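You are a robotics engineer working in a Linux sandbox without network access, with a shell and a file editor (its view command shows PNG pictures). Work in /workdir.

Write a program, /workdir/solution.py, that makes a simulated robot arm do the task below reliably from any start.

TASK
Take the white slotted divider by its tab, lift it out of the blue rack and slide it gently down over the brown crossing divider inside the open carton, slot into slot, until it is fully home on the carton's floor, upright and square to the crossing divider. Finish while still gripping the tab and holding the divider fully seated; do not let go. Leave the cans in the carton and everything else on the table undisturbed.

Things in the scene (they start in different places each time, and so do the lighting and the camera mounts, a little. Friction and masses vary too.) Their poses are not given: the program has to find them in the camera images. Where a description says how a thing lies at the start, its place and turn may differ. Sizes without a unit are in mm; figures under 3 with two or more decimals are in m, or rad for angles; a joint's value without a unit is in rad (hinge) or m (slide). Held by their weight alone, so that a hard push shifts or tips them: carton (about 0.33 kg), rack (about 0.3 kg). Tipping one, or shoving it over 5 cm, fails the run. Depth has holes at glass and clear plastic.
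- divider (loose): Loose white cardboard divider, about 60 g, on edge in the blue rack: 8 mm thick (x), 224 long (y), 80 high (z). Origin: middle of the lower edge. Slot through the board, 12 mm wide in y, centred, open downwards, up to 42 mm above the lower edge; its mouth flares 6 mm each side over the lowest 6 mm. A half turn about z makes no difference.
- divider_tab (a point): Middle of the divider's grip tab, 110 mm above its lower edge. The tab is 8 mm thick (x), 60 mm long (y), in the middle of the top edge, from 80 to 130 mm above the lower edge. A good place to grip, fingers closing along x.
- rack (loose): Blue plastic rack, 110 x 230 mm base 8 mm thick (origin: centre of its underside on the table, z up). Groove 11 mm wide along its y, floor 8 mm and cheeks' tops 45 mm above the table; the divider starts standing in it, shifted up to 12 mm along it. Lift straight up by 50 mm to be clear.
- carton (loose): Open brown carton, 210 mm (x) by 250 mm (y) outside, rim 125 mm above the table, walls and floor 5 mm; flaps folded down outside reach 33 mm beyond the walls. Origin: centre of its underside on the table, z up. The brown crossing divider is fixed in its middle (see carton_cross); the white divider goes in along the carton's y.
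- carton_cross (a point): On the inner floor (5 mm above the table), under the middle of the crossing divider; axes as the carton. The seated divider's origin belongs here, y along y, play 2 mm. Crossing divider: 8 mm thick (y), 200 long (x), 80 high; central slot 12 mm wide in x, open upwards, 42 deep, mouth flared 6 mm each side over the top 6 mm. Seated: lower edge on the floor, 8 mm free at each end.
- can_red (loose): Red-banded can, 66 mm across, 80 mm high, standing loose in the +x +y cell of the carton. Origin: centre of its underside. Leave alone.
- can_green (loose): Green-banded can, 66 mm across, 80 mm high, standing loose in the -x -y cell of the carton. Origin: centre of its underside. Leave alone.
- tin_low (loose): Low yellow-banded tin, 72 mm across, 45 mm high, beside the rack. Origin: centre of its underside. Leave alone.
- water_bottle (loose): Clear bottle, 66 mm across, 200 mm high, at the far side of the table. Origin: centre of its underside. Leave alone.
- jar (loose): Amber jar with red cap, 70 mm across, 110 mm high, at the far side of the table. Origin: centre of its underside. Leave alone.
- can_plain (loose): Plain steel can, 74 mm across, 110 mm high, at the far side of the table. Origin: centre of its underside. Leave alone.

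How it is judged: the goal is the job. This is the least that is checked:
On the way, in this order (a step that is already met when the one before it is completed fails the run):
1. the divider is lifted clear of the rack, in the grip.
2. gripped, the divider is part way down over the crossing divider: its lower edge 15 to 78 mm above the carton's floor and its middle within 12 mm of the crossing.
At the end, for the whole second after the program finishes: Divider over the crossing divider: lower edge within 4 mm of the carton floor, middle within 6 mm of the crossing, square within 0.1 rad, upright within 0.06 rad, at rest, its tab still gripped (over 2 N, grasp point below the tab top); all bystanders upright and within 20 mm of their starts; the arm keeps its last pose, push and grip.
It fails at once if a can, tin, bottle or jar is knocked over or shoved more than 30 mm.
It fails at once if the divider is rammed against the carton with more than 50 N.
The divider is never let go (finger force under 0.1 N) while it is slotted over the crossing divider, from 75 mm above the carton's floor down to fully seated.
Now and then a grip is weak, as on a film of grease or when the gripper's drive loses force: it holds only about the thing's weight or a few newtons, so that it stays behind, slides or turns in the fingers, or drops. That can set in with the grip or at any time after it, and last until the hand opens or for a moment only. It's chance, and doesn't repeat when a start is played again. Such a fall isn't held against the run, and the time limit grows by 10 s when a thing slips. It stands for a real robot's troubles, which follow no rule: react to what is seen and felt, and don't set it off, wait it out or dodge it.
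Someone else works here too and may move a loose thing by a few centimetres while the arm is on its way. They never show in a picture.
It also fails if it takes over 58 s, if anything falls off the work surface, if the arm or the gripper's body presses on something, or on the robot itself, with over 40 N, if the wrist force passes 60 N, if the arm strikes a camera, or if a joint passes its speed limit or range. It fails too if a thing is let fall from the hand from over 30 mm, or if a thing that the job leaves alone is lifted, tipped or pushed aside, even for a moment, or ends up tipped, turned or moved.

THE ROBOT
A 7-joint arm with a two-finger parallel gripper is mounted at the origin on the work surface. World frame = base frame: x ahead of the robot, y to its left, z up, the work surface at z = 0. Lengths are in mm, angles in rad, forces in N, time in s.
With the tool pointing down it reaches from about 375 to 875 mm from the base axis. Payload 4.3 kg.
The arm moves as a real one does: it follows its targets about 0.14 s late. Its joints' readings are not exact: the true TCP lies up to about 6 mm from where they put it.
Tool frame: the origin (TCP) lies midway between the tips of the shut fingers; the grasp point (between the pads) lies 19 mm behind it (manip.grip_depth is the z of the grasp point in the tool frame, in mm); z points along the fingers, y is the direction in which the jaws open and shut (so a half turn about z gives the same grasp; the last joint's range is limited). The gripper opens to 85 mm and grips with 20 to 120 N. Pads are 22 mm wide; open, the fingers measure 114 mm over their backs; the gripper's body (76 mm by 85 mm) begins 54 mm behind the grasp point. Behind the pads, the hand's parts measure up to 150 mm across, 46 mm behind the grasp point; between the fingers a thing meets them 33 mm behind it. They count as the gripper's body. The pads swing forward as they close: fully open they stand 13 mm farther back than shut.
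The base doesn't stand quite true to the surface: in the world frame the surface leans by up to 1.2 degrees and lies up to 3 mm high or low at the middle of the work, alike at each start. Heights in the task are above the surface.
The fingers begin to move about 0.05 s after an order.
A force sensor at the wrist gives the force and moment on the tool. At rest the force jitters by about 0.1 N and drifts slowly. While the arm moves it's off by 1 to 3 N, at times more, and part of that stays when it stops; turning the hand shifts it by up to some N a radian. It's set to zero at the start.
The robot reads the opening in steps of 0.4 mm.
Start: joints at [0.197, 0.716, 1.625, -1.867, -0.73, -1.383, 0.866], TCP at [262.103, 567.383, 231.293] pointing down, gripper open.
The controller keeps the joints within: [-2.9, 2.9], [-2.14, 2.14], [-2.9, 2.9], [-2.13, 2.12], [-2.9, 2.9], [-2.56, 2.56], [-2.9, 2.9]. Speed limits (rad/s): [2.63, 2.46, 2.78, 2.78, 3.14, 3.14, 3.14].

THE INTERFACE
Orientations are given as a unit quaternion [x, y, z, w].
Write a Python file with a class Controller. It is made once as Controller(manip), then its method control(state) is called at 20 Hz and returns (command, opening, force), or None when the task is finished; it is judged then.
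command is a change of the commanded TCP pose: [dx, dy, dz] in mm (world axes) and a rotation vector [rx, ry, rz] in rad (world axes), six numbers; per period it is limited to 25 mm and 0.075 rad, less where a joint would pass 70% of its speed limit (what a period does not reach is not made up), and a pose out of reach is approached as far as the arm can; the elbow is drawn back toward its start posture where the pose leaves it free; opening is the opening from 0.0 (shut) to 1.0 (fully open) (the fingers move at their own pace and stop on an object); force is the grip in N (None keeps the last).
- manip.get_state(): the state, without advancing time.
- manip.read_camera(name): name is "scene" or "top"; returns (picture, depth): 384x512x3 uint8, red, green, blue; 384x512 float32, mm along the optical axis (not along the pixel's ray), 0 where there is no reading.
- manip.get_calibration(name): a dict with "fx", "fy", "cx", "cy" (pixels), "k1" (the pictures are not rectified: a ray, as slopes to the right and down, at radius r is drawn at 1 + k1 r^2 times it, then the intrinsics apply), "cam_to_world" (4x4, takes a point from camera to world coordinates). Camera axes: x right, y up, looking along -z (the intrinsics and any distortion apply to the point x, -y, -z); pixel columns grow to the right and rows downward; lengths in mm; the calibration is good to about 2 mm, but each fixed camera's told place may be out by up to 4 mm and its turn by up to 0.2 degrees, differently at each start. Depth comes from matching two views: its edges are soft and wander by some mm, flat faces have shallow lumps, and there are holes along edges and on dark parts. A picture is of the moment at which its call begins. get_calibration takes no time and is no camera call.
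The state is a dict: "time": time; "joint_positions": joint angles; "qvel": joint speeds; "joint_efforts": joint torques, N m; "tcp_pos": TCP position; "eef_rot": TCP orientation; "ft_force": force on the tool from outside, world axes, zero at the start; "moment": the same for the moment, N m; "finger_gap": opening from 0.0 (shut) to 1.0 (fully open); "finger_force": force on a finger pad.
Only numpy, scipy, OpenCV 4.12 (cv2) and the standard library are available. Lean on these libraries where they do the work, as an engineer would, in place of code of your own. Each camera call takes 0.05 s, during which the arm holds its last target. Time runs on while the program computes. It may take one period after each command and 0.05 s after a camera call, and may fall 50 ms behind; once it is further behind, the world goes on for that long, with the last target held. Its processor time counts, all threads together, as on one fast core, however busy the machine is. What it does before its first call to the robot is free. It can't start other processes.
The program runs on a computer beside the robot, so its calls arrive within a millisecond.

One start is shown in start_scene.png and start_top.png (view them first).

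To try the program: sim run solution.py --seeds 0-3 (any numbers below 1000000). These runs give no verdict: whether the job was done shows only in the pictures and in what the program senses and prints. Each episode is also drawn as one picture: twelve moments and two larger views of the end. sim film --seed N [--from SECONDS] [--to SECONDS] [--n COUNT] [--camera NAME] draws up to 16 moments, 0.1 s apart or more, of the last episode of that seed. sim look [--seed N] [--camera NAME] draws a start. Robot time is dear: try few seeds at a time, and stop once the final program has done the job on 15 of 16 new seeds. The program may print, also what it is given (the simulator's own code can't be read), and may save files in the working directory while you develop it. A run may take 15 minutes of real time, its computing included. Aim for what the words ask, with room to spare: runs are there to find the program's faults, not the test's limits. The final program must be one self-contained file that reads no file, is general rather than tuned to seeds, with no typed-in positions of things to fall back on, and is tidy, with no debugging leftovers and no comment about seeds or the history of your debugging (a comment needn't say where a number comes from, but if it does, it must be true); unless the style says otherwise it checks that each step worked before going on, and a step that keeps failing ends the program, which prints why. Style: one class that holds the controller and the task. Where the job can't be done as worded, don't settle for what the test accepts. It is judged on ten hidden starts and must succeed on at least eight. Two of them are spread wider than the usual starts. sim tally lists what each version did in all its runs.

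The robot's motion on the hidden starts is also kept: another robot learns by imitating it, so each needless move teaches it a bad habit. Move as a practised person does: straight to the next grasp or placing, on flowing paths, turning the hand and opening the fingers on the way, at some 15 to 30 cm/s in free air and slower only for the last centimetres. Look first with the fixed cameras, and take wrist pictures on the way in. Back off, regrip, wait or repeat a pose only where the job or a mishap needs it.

View /workdir/start_scene.png

View /workdir/start_top.png

```bash
cd /workdir; ls -la; sim --help; sim run --help; nproc
```

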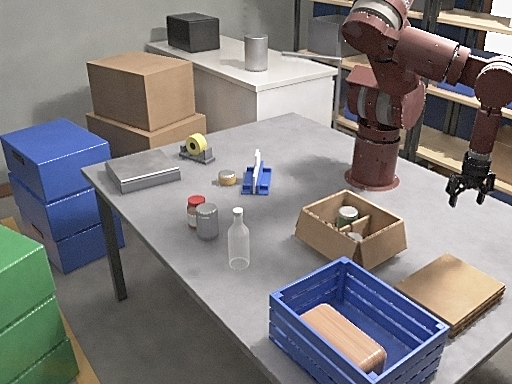

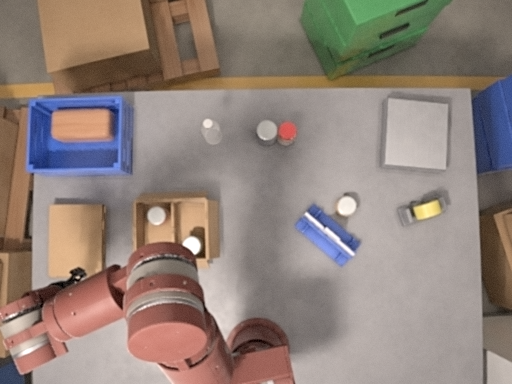

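```text
total 620
drwxr-xr-x  3 agent agent   4096 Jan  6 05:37 .
drwxr-xr-x 23 root  root    4096 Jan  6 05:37 ..
drwxr-xr-x  2 agent agent   4096 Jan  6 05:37 pics
-rw-r--r--  1 agent agent 342467 Jan  1  1970 start_scene.png
-rw-r--r--  1 agent agent 274991 Jan  1  1970 start_top.png
usage: sim [-h] {run,look,film,tally} ...

positional arguments:
  {run,look,film,tally}

options:
  -h, --help            show this help message and exit
usage: sim run [-h] [--seeds SEEDS] [--film] program

positional arguments:
  program

options:
  -h, --help     show this help message and exit
  --seeds SEEDS
  --film
4
```

```bash
cd /workdir; sim look --help; sim film --help; mkdir -p d; cat > grab.py <<'E'
import numpy as np, pickle, os, time
class Controller:
    def __init__(s, m):
        s.m=m
        print([a for a in dir(m) if not a.startswith('_')], m.grip_depth)
    def control(s, st):
        d={'st':st}
        for c in ('top','scene'):
            d[c]=[s.m.read_camera(c) for _ in range(3)]
            d[c+'_cal']=s.m.get_calibration(c)
        n=len(os.listdir('/workdir/d'))
        pickle.dump(d,open('/workdir/d/g%02d.pkl'%n,'wb'))
        print(n,st,d['top_cal'],d['scene_cal'])
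        return None
E
sim run grab.py --seeds 0-1; ls d pics
```

```text
usage: sim look [-h] [--seed SEED] [--camera CAMERA]

options:
  -h, --help       show this help message and exit
  --seed SEED
  --camera CAMERA
usage: sim film [-h] [--seed SEED] [--from START] [--to STOP] [--n N]
                [--camera CAMERA]

options:
  -h, --help       show this help message and exit
  --seed SEED
  --from START
  --to STOP
  --n N
  --camera CAMERA
seed 0: ran (1.6 s)
  peaks (forces smoothed over 0.04 s; joint_speed as a share of its limit): {'wrist_N': 0.05, 'joint_speed': 0.0}
  printed:
    ['PlanningError', 'get_calibration', 'get_state', 'grip_depth', 'read_camera'] -18.700000000000003
    0 {'time': 0.0, 'joint_positions': array([ 0.19658568,  0.71620218,  1.62435979, -1.86707205, -0.72986147,
           -1.38335736,  0.86594349]), 'qvel': array([-1.07715543e-03, -4.22004194e-04, -9.24988541e-04,  5.41152432e-05,
            4.22745954e-04,  1.05368536e-03,  9.91984827e-05]), 'joint_efforts': array([-9.55252514e-01, -1.14782969e+02,  2.62134848e+01,  2.91476509e+01,
           -1.66347264e+00, -4.50449825e-02,  4.08754572e-03]), 'tcp_pos': array([262.07306293, 567.15992749, 230.92648787]), 'eef_rot': array([ 8.42445624e-01,  5.38781241e-01, -3.70115621e-04,  8.60861353e-05]), 'ft_force': array([0., 0., 0.]), 'moment': array([-0.00224682, -0.00145333, -0.00337958]), 'finger_force': 0.0, 'finger_gap': 0.9994730679156908} {'fx': 438.0547104475217, 'fy': 438.0547104475217, 'cx': 252.56163634677233, 'cy': 191.3344351810736, 'k1': -0.10176986310694008, 'cam_to_world': array([[-5.93608455e-03,  9.96385062e-01, -8.47441534e-02,
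             4.47717407e+02],
           [-9.99970214e-01, -6.33270416e-03, -4.41215202e-03,
            -2.49846847e+01],
           [-4.93286201e-03,  8.47154383e-02,  9.96392975e-01,
             1.61389001e+03],
           [ 0.00000000e+00,  0.00000000e+00,  0.00000000e+00,
             1.00000000e+00]])} {'fx': 478.16588629407886, 'fy': 478.16588629407886, 'cx': 261.376433454804, 'cy': 192.998368461953, 'k1': -0.08977294847504974, 'cam_to_world': array([[-7.91055571e-01, -3.04177995e-01,  5.30760616e-01,
             1.47591270e+03],
           [ 6.11556354e-01, -4.14721114e-01,  6.73799097e-01,
             1.15886404e+03],
           [ 1.51627755e-02,  8.57602557e-01,  5.14089433e-01,
             9.68480725e+02],
           [ 0.00000000e+00,  0.00000000e+00,  0.00000000e+00,
             1.00000000e+00]])}
seed 1: ran (1.6 s)
  peaks (forces smoothed over 0.04 s; joint_speed as a share of its limit): {'wrist_N': 0.05, 'joint_speed': 0.0}
  printed:
    ['PlanningError', 'get_calibration', 'get_state', 'grip_depth', 'read_camera'] -18.700000000000003
    1 {'time': 0.0, 'joint_positions': array([ 0.1966136 ,  0.71622777,  1.62432084, -1.86709984, -0.72985358,
           -1.3832835 ,  0.8658883 ]), 'qvel': array([-9.26190029e-04, -3.86061381e-05,  1.04464827e-03,  9.47219127e-04,
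            5.52335668e-04,  2.70057089e-04,  3.94967212e-04]), 'joint_efforts': array([-9.54651271e-01, -1.14778496e+02,  2.62156356e+01,  2.91529765e+01,
           -1.65948743e+00, -4.33267236e-02,  4.01749779e-03]), 'tcp_pos': array([262.04946807, 567.16775662, 230.8982548 ]), 'eef_rot': array([ 8.42426639e-01,  5.38810915e-01, -3.88636771e-04,  6.62380824e-05]), 'ft_force': array([0., 0., 0.]), 'moment': array([ 0.003335  , -0.00763034,  0.00225751]), 'finger_force': 0.0, 'finger_gap': 0.9994730679156908} {'fx': 438.0547104475217, 'fy': 438.0547104475217, 'cx': 252.56163634677233, 'cy': 191.3344351810736, 'k1': -0.10176986310694008, 'cam_to_world': array([[-2.02107424e-02,  9.95597334e-01, -9.15285424e-02,
             4.32805676e+02],
           [-9.99758859e-01, -2.09114737e-02, -6.70324986e-03,
            -1.53081427e+01],
           [-8.58773439e-03,  9.13709935e-02,  9.95779892e-01,
             1.63667749e+03],
           [ 0.00000000e+00,  0.00000000e+00,  0.00000000e+00,
             1.00000000e+00]])} {'fx': 478.16588629407886, 'fy': 478.16588629407886, 'cx': 261.376433454804, 'cy': 192.998368461953, 'k1': -0.08977294847504974, 'cam_to_world': array([[-7.83083428e-01, -3.05386806e-01,  5.41774163e-01,
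             1.47764673e+03],
           [ 6.21751969e-01, -4.04471815e-01,  6.70691464e-01,
             1.13709288e+03],
           [ 1.43120554e-02,  8.62056523e-01,  5.06610023e-01,
             9.31875977e+02],
           [ 0.00000000e+00,  0.00000000e+00,  0.00000000e+00,
             1.00000000e+00]])}
2 run
d:
g00.pkl
g01.pkl

pics:
```

```bash
cd /workdir; sim run grab.py --seeds 2-11 | grep -c ran; cat > view.py <<'E'
import pickle,numpy as np,cv2,sys
ims=[]
for n in range(12):
    d=pickle.load(open('d/g%02d.pkl'%n,'rb'))
    ims.append(d)
for c in('top','scene'):
    g=np.vstack([np.hstack([ims[r*3+k][c][0][0] for k in range(3)]) for r in range(4)])
    cv2.imwrite(f'all_{c}.png',g[...,::-1])
E
python3 view.py; python3 -c "import matplotlib; print(1)"
```

View /workdir/all_top.png

View /workdir/all_scene.png

```text
10
Traceback (most recent call last):
  File "<string>", line 1, in <module>
    import matplotlib; print(1)
    ^^^^^^^^^^^^^^^^^
ModuleNotFoundError: No module named 'matplotlib'
```

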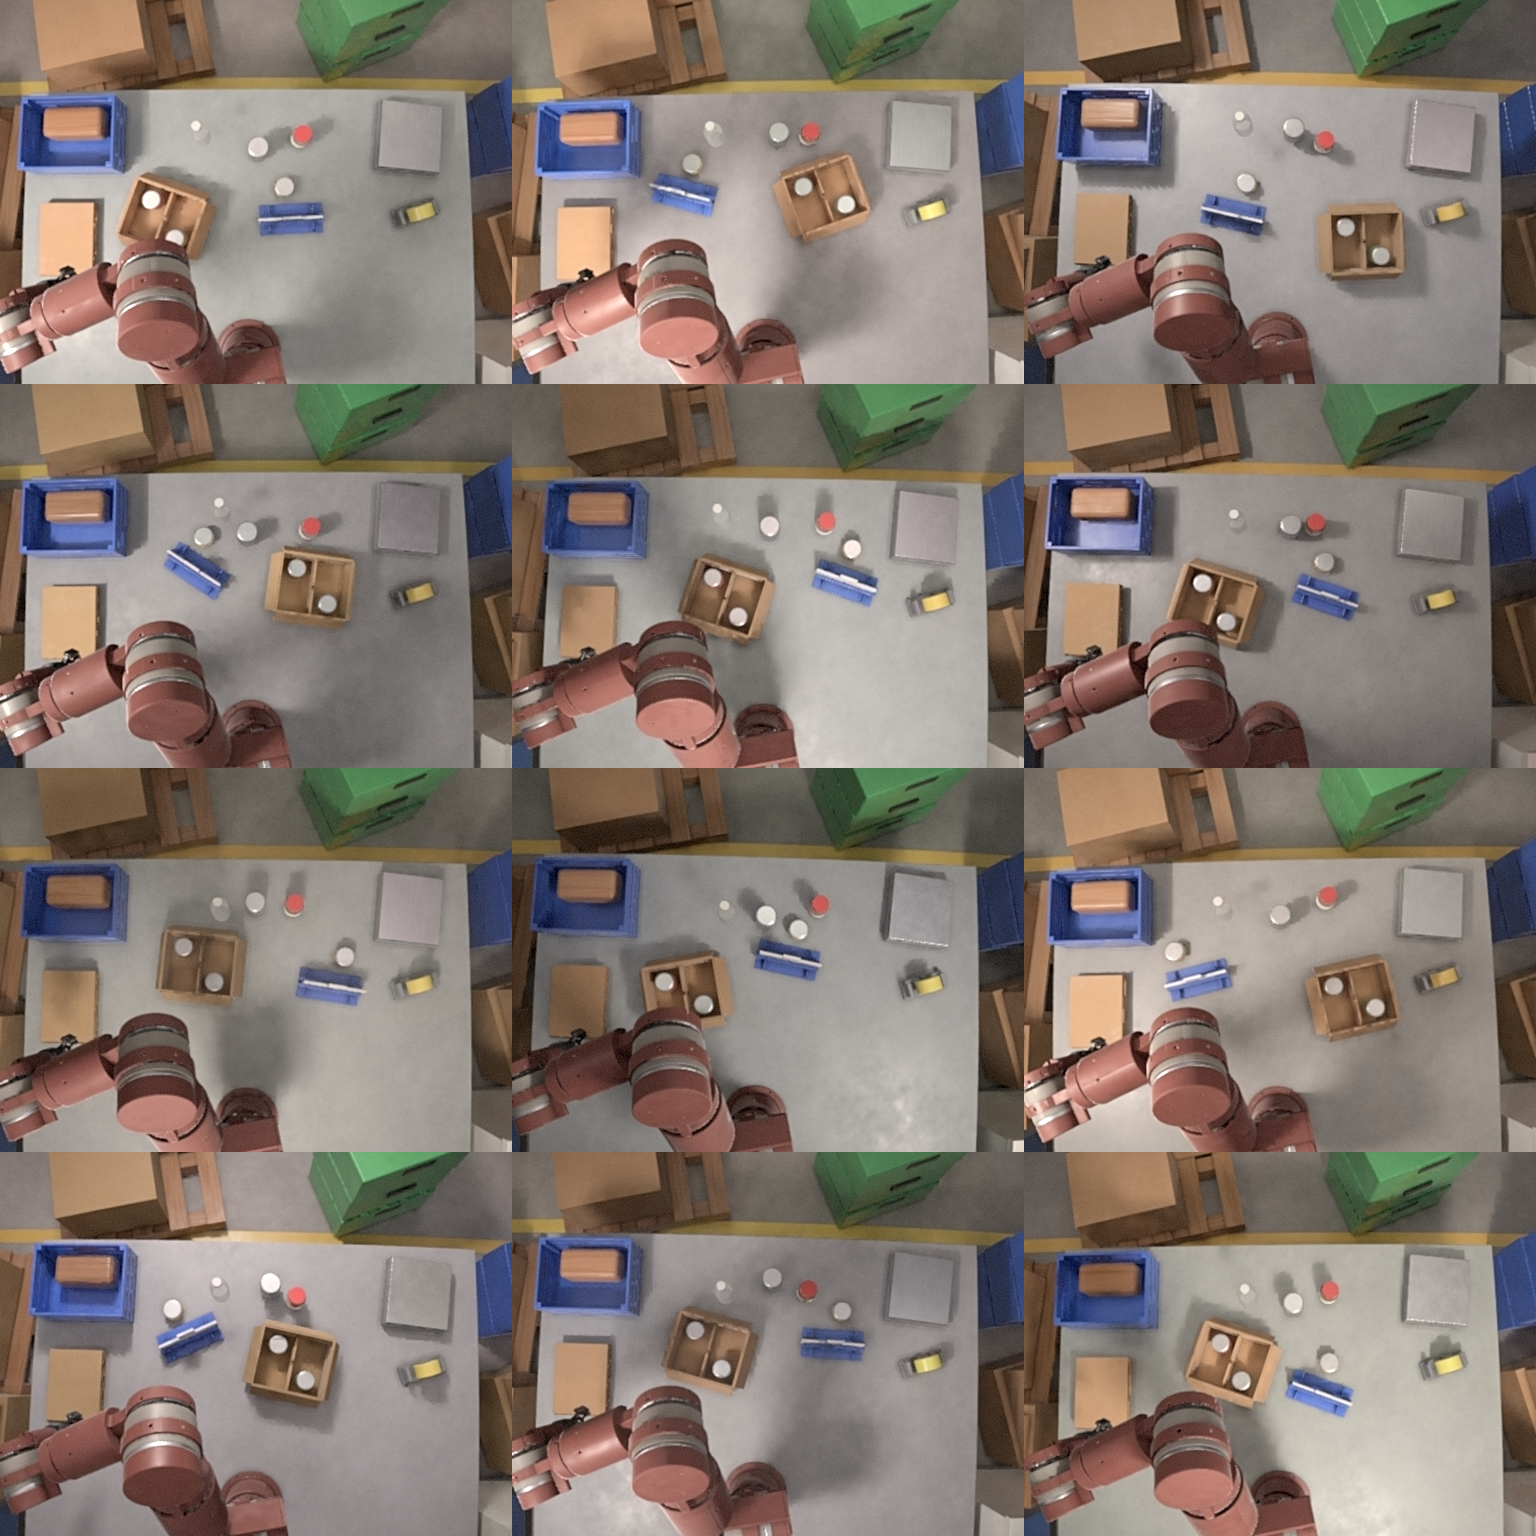

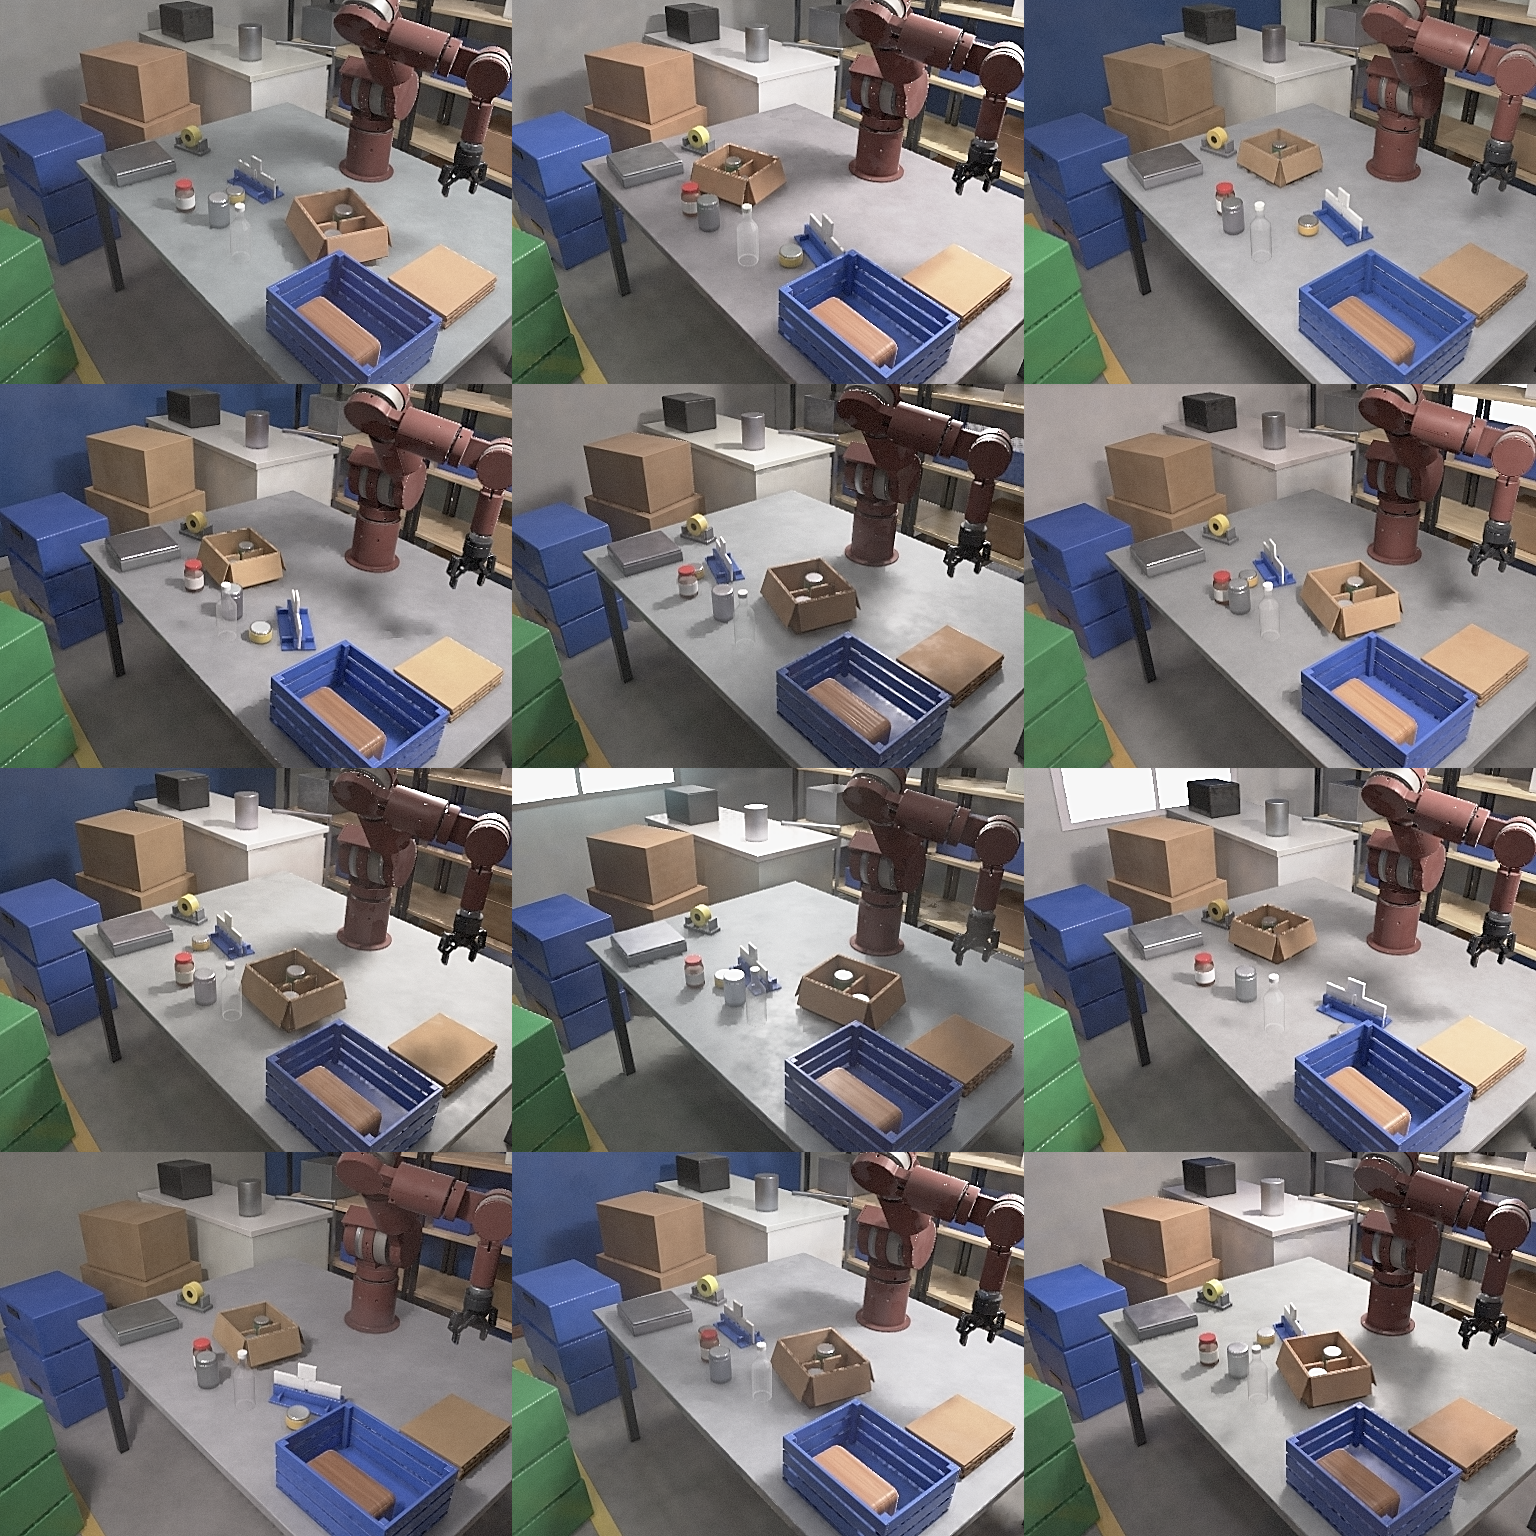

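```bash
cd /workdir; cat > util.py <<'E'
import pickle,numpy as np,cv2
def rays(cal):
    u,v=np.meshgrid(np.arange(512.),np.arange(384.))
    xd=(u-cal['cx'])/cal['fx']; yd=(v-cal['cy'])/cal['fy']
    x,y=xd.copy(),yd.copy()
    for _ in range(8):
        f=1+cal['k1']*(x*x+y*y); x=xd/f;y=yd/f
    return np.dstack([x,-y,-np.ones_like(x)])
def cloud(depth,cal):
    T=cal['cam_to_world']
    return (rays(cal)*depth[...,None])@T[:3,:3].T+T[:3,3]
def proj(P,cal):
    T=cal['cam_to_world']; c=(np.asarray(P,float)-T[:3,3])@T[:3,:3]
    x=c[...,0]/-c[...,2]; y=c[...,1]/c[...,2]; f=1+cal['k1']*(x*x+y*y)
    return np.stack([cal['fx']*x*f+cal['cx'],cal['fy']*y*f+cal['cy']],-1)
def load(n): return pickle.load(open('d/g%02d.pkl'%n,'rb'))
E
cat > v2.py <<'E'
from util import *
rows=[]
for n,c,box in [(1,'top',(120,140,380,260)),(1,'scene',(150,130,410,290)),(9,'scene',(150,130,410,290))]:
    d=load(n); im,dp=d[c][0]; P=cloud(dp,d[c+'_cal'])
    x0,y0,x1,y1=box
    z=cv2.applyColorMap(np.clip((P[...,2]+10)*255/160,0,255).astype(np.uint8),cv2.COLORMAP_TURBO); z[dp==0]=0
    rows.append(np.hstack([cv2.resize(a[y0:y1,x0:x1],None,fx=4,fy=4,interpolation=cv2.INTER_NEAREST) for a in (im[...,::-1],z)]))
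cv2.imwrite('z.png',np.vstack(rows))
for n in range(12):
  d=load(n)
  for c in('top','scene'):
    im,dp=d[c][0]; P=cloud(dp,d[c+'_cal'])
    m=(dp>0)&(abs(P[...,2])<25)&(P[...,0]>150)&(P[...,0]<850)&(abs(P[...,1])<500)
    Q=P[m]
    for i in range(5):
        A=np.c_[Q[:,0]-550,Q[:,1],np.ones(len(Q))]; w=np.linalg.lstsq(A,Q[:,2],rcond=None)[0]; r=Q[:,2]-A@w; Q=Q[abs(r)<2.5*r.std()]
    print(n,c,w.round(4),r.std().round(2), np.std((d[c][1][1]-dp)[m&(d[c][1][1]>0)]).round(2))
E
python3 v2.py
```

View /workdir/z.png

```text
0 top [-0.0049  0.0086  4.0636] 4.51 5.91
0 scene [-0.0062  0.0121  1.3371] 4.27 8.71
1 top [-4.300e-03  1.080e-02 -5.583e+00] 4.82 6.12
1 scene [ 4.6000e-03  1.0500e-02 -6.1563e+00] 4.15 7.6
2 top [-0.0056  0.0029  2.5554] 4.7 6.31
2 scene [-9.0000e-04  7.3000e-03 -1.7861e+00] 4.06 8.21
3 top [-3.2000e-03  5.5000e-03 -6.7503e+00] 4.77 6.2
3 scene [-0.0034  0.0044  0.1073] 3.94 8.18
4 top [-0.0063  0.0062  5.0103] 4.78 6.07
4 scene [-2.9000e-03  9.4000e-03  2.9451e+00] 4.05 8.26
5 top [-2.700e-03  6.400e-03  2.753e+00] 4.76 6.06
5 scene [ 8.0000e-04  1.0500e-02 -6.2641e+00] 4.34 8.97
6 top [-4.2000e-03  3.0000e-03 -3.2477e+00] 4.64 6.11
6 scene [ 8.0000e-04  9.1000e-03 -1.6589e+00] 3.9 8.59
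7 top [-0.0048  0.0066 -0.5923] 4.62 5.97
7 scene [-0.0022  0.005  -1.5117] 3.63 8.76
8 top [-0.0055  0.0061  0.7544] 4.79 6.11
8 scene [-0.0024  0.0082  0.6283] 3.83 8.1
9 top [-0.0034  0.0057 -0.7978] 4.61 6.16
9 scene [-0.0046  0.0103  0.8153] 3.79 7.99
10 top [-4.3000e-03  1.0000e-02 -6.0606e+00] 4.8 6.29
10 scene [ 0.0026  0.0101 -1.8406] 3.71 9.15
11 top [-0.0088  0.0066  0.4813] 4.67 6.14
11 scene [-0.0045  0.0085 -2.6964] 3.99 8.91
```

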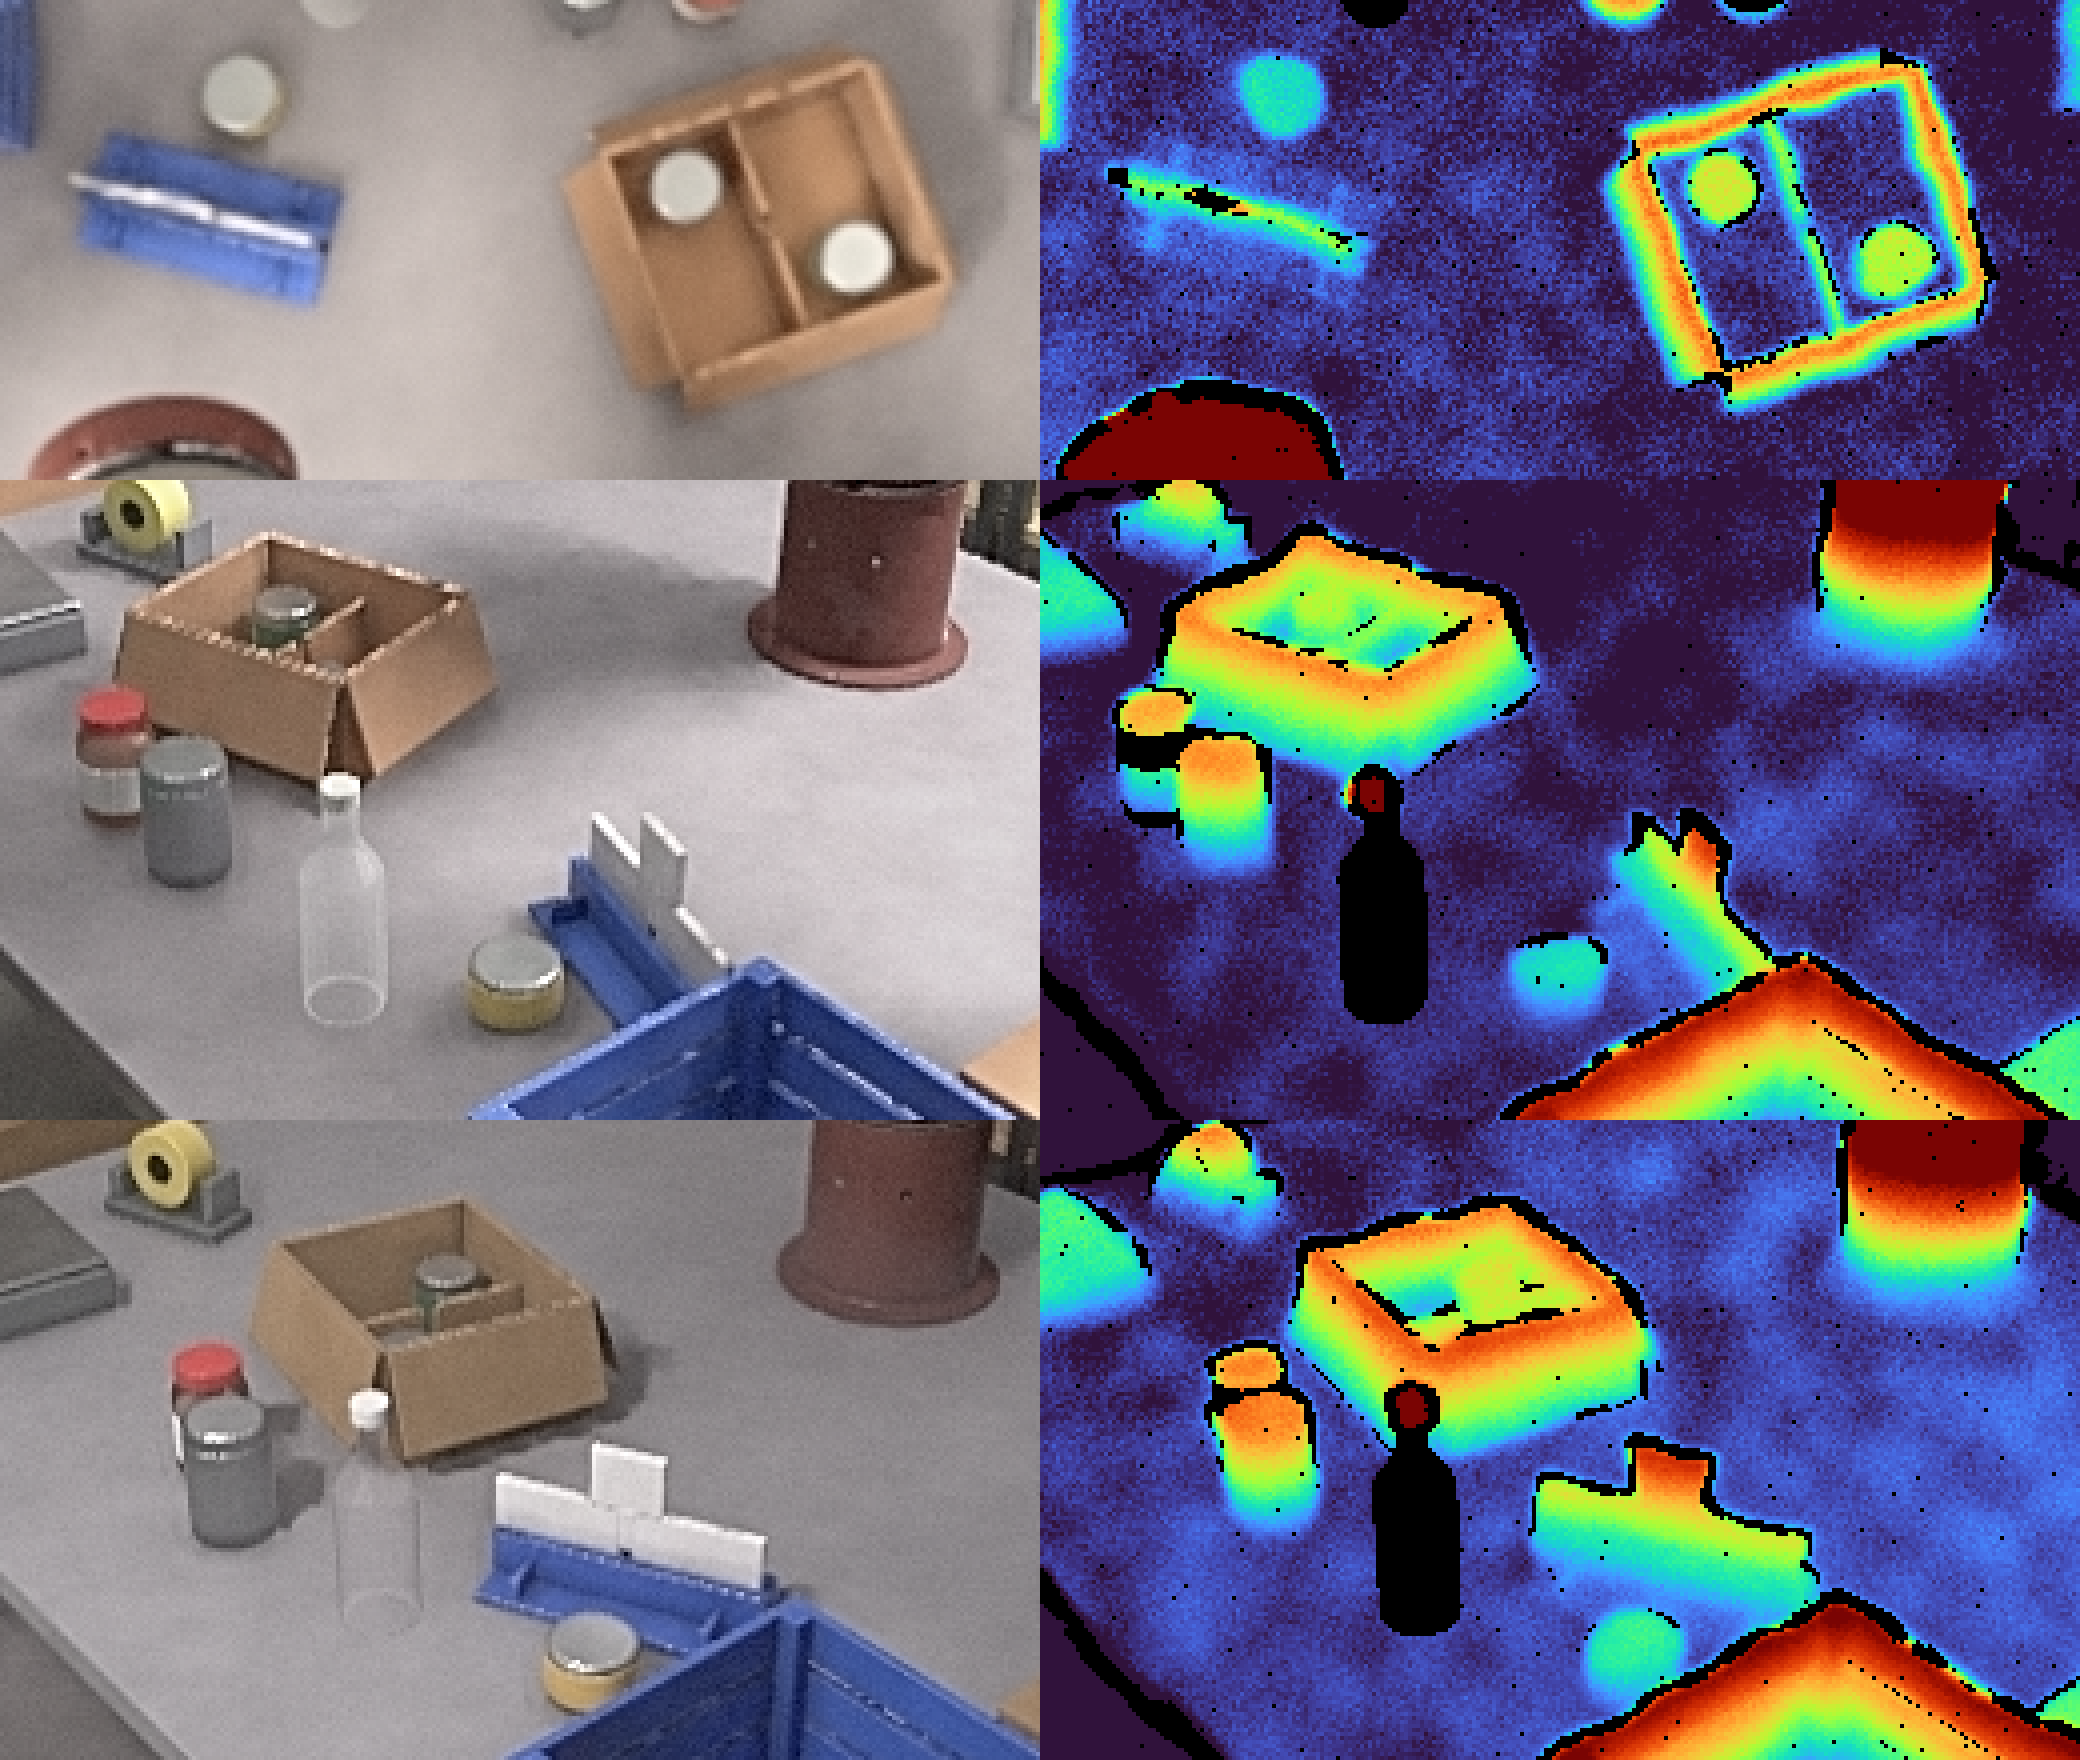

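```bash
cd /workdir; cat > coarse.py <<'E'
from util import *
import time
def plane(P,dp):
    m=(dp>0)&(abs(P[...,2])<25)&(P[...,0]>150)&(P[...,0]<850)&(abs(P[...,1])<500)
    Q=P[m][::7]
    for i in range(5):
        A=np.c_[Q[:,0],Q[:,1],np.ones(len(Q))]; w=np.linalg.lstsq(A,Q[:,2],rcond=None)[0]; r=Q[:,2]-A@w; Q=Q[abs(r)<2.5*r.std()]
    return w
def match(xy,w,tf,yaws,cell=5.,lo=(150,-650),hi=(950,650),R=170):
    lo=np.array(lo);n=((np.array(hi)-lo)/cell).astype(int)
    ij=np.round((xy-lo)/cell).astype(int); ok=((ij>=0)&(ij<n)).all(1)
    G=np.zeros(n,np.float32); np.add.at(G,tuple(ij[ok].T),w[ok]); G=np.clip(G,-1,1)
    g=np.arange(-R,R+1,cell); X,Y=np.meshgrid(g,g,indexing='ij'); best=(-1e9,)
    for a in yaws:
        c,s=np.cos(a),np.sin(a); T=tf(abs(c*X+s*Y),abs(-s*X+c*Y)).astype(np.float32)
        S=cv2.filter2D(G,-1,T,borderType=cv2.BORDER_CONSTANT); _,v,_,(j,i)=cv2.minMaxLoc(S)
        if v>best[0]: best=(v,lo[0]+i*cell,lo[1]+j*cell,a)
    return best
def coarse(d):
    pts=[];pl={}
    for c in('top','scene'):
        im,dp=d[c][0]; P=cloud(dp,d[c+'_cal']); w=plane(P,dp); pl[c]=w
        h=P[...,2]-P[...,0]*w[0]-P[...,1]*w[1]-w[2]
        hsv=cv2.cvtColor(im,cv2.COLOR_RGB2HSV); m=(dp>0)&(h>-20)&(h<200)
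        pts.append(np.c_[P[m][:,:2],h[m],hsv[m]])
    p=np.vstack(pts); h,H,S,V=p[:,2:].T
    m=(H>=8)&(H<=25)&(S>60)&(h>105)&(h<140)
    ca=match(p[m,:2],np.ones(m.sum()),lambda x,y:np.exp(-(np.maximum(x-104,y-124)/7)**2),np.radians(np.arange(-90,90,3)))
    m=(H>=100)&(H<=125)&(S>80)
    ra=match(p[m,:2],np.where(h[m]<55,1.,-3.),lambda x,y:np.where(np.maximum(x-55,y-115)<0,1,np.where(np.maximum(x-55,y-115)<30,-1,0)),np.radians(np.arange(-90,90,3)))
    return ca,ra,pl
if __name__=='__main__':
  out={}
  for n in range(12):
    t=time.time();r=coarse(load(n));out[n]=r;print(n,np.round(r[0],2),np.round(r[1],2),time.time()-t)
  pickle.dump(out,open('coarse.pkl','wb'))
  # carton cross-section
  img=np.zeros((2,700,900),np.float32)
  for n in range(12):
    d=load(n);_,x,y,a=out[n][0]
    for c in ('top','scene'):
      im,dp=d[c][0]; P=cloud(dp,d[c+'_cal'])[dp>0]; w=out[n][2][c]; h=P[:,2]-P[:,:2]@w[:2]-w[2]
      q=(P[:,:2]-[x,y])@np.array([[np.cos(a),-np.sin(a)],[np.sin(a),np.cos(a)]])
      for k in (0,1):
        m=(abs(q[:,1-k])<80)&(abs(q[:,k])<175)&(h>-10)&(h<150)
        np.add.at(img[k],((620-h[m]*4).astype(int),(abs(q[m,k])*5).astype(int)),1)
  o=np.clip(cv2.GaussianBlur(np.hstack(img),(0,0),2)*300,0,255).astype(np.uint8)
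  for h in range(0,150,25): o[620-h*4]=90
  for k in(0,1):
    for x in range(0,175,25): o[:,900*k+5*x]=90
  cv2.imwrite('z.png',o)
E
python3 coarse.py; sim look --seed 9 --camera scene; python3 -c "
import cv2,glob
for f in glob.glob('pics/*'): print(f,cv2.imread(f).shape)"
```

View /workdir/z.png

```text
0 [ 3.7034e+02  4.8000e+02  2.9500e+02 -3.7000e-01] [ 8.52e+02  4.85e+02 -1.55e+02  5.00e-02] 0.3323359489440918
1 [ 3.5805e+02  5.6000e+02 -2.1500e+02  3.1000e-01] [8.39e+02 7.20e+02 5.95e+02 5.00e-02] 0.279249906539917
2 [ 3.7111e+02  3.9000e+02 -3.0000e+02  5.0000e-02] [ 7.61e+02  4.80e+02  1.75e+02 -2.10e-01] 0.2830653190612793
3 [ 3.5484e+02  5.3000e+02 -2.3000e+02 -1.6000e-01] [ 7.95e+02  6.00e+02  1.95e+02 -5.80e-01] 0.28760480880737305
4 [ 3.7936e+02  5.0000e+02  1.4500e+02 -3.1000e-01] [7.58e+02 7.25e+02 5.90e+02 5.00e-02] 0.2835519313812256
5 [ 3.4495e+02  4.7500e+02  2.0500e+02 -3.1000e-01] [ 7.65e+02  5.10e+02 -2.00e+02 -3.10e-01] 0.2752397060394287
6 [ 3.7965e+02  5.6500e+02  1.7000e+02 -1.0000e-01] [7.78e+02 7.20e+02 5.90e+02 5.00e-02] 0.27672505378723145
7 [3.548e+02 4.550e+02 2.600e+02 1.600e-01] [8.09e+02 7.20e+02 5.95e+02 5.00e-02] 0.2684767246246338
8 [ 3.6086e+02  4.4000e+02 -2.8500e+02  2.1000e-01] [8.58e+02 7.25e+02 5.95e+02 5.00e-02] 0.25862979888916016
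9 [ 3.6959e+02  5.1000e+02 -1.3000e+02 -2.1000e-01] [8.86e+02 7.20e+02 5.95e+02 5.00e-02] 0.26002049446105957
10 [ 3.7667e+02  5.3000e+02  1.8000e+02 -2.1000e-01] [ 8.42e+02  7.25e+02  5.95e+02 -5.00e-02] 0.2530395984649658
11 [ 3.834e+02  5.150e+02  1.700e+02 -3.100e-01] [ 7.51e+02  3.95e+02 -1.55e+02 -3.70e-01] 0.26137304306030273
picture: /workdir/pics/look_1.png
pics/look_1.png (384, 512, 3)
```

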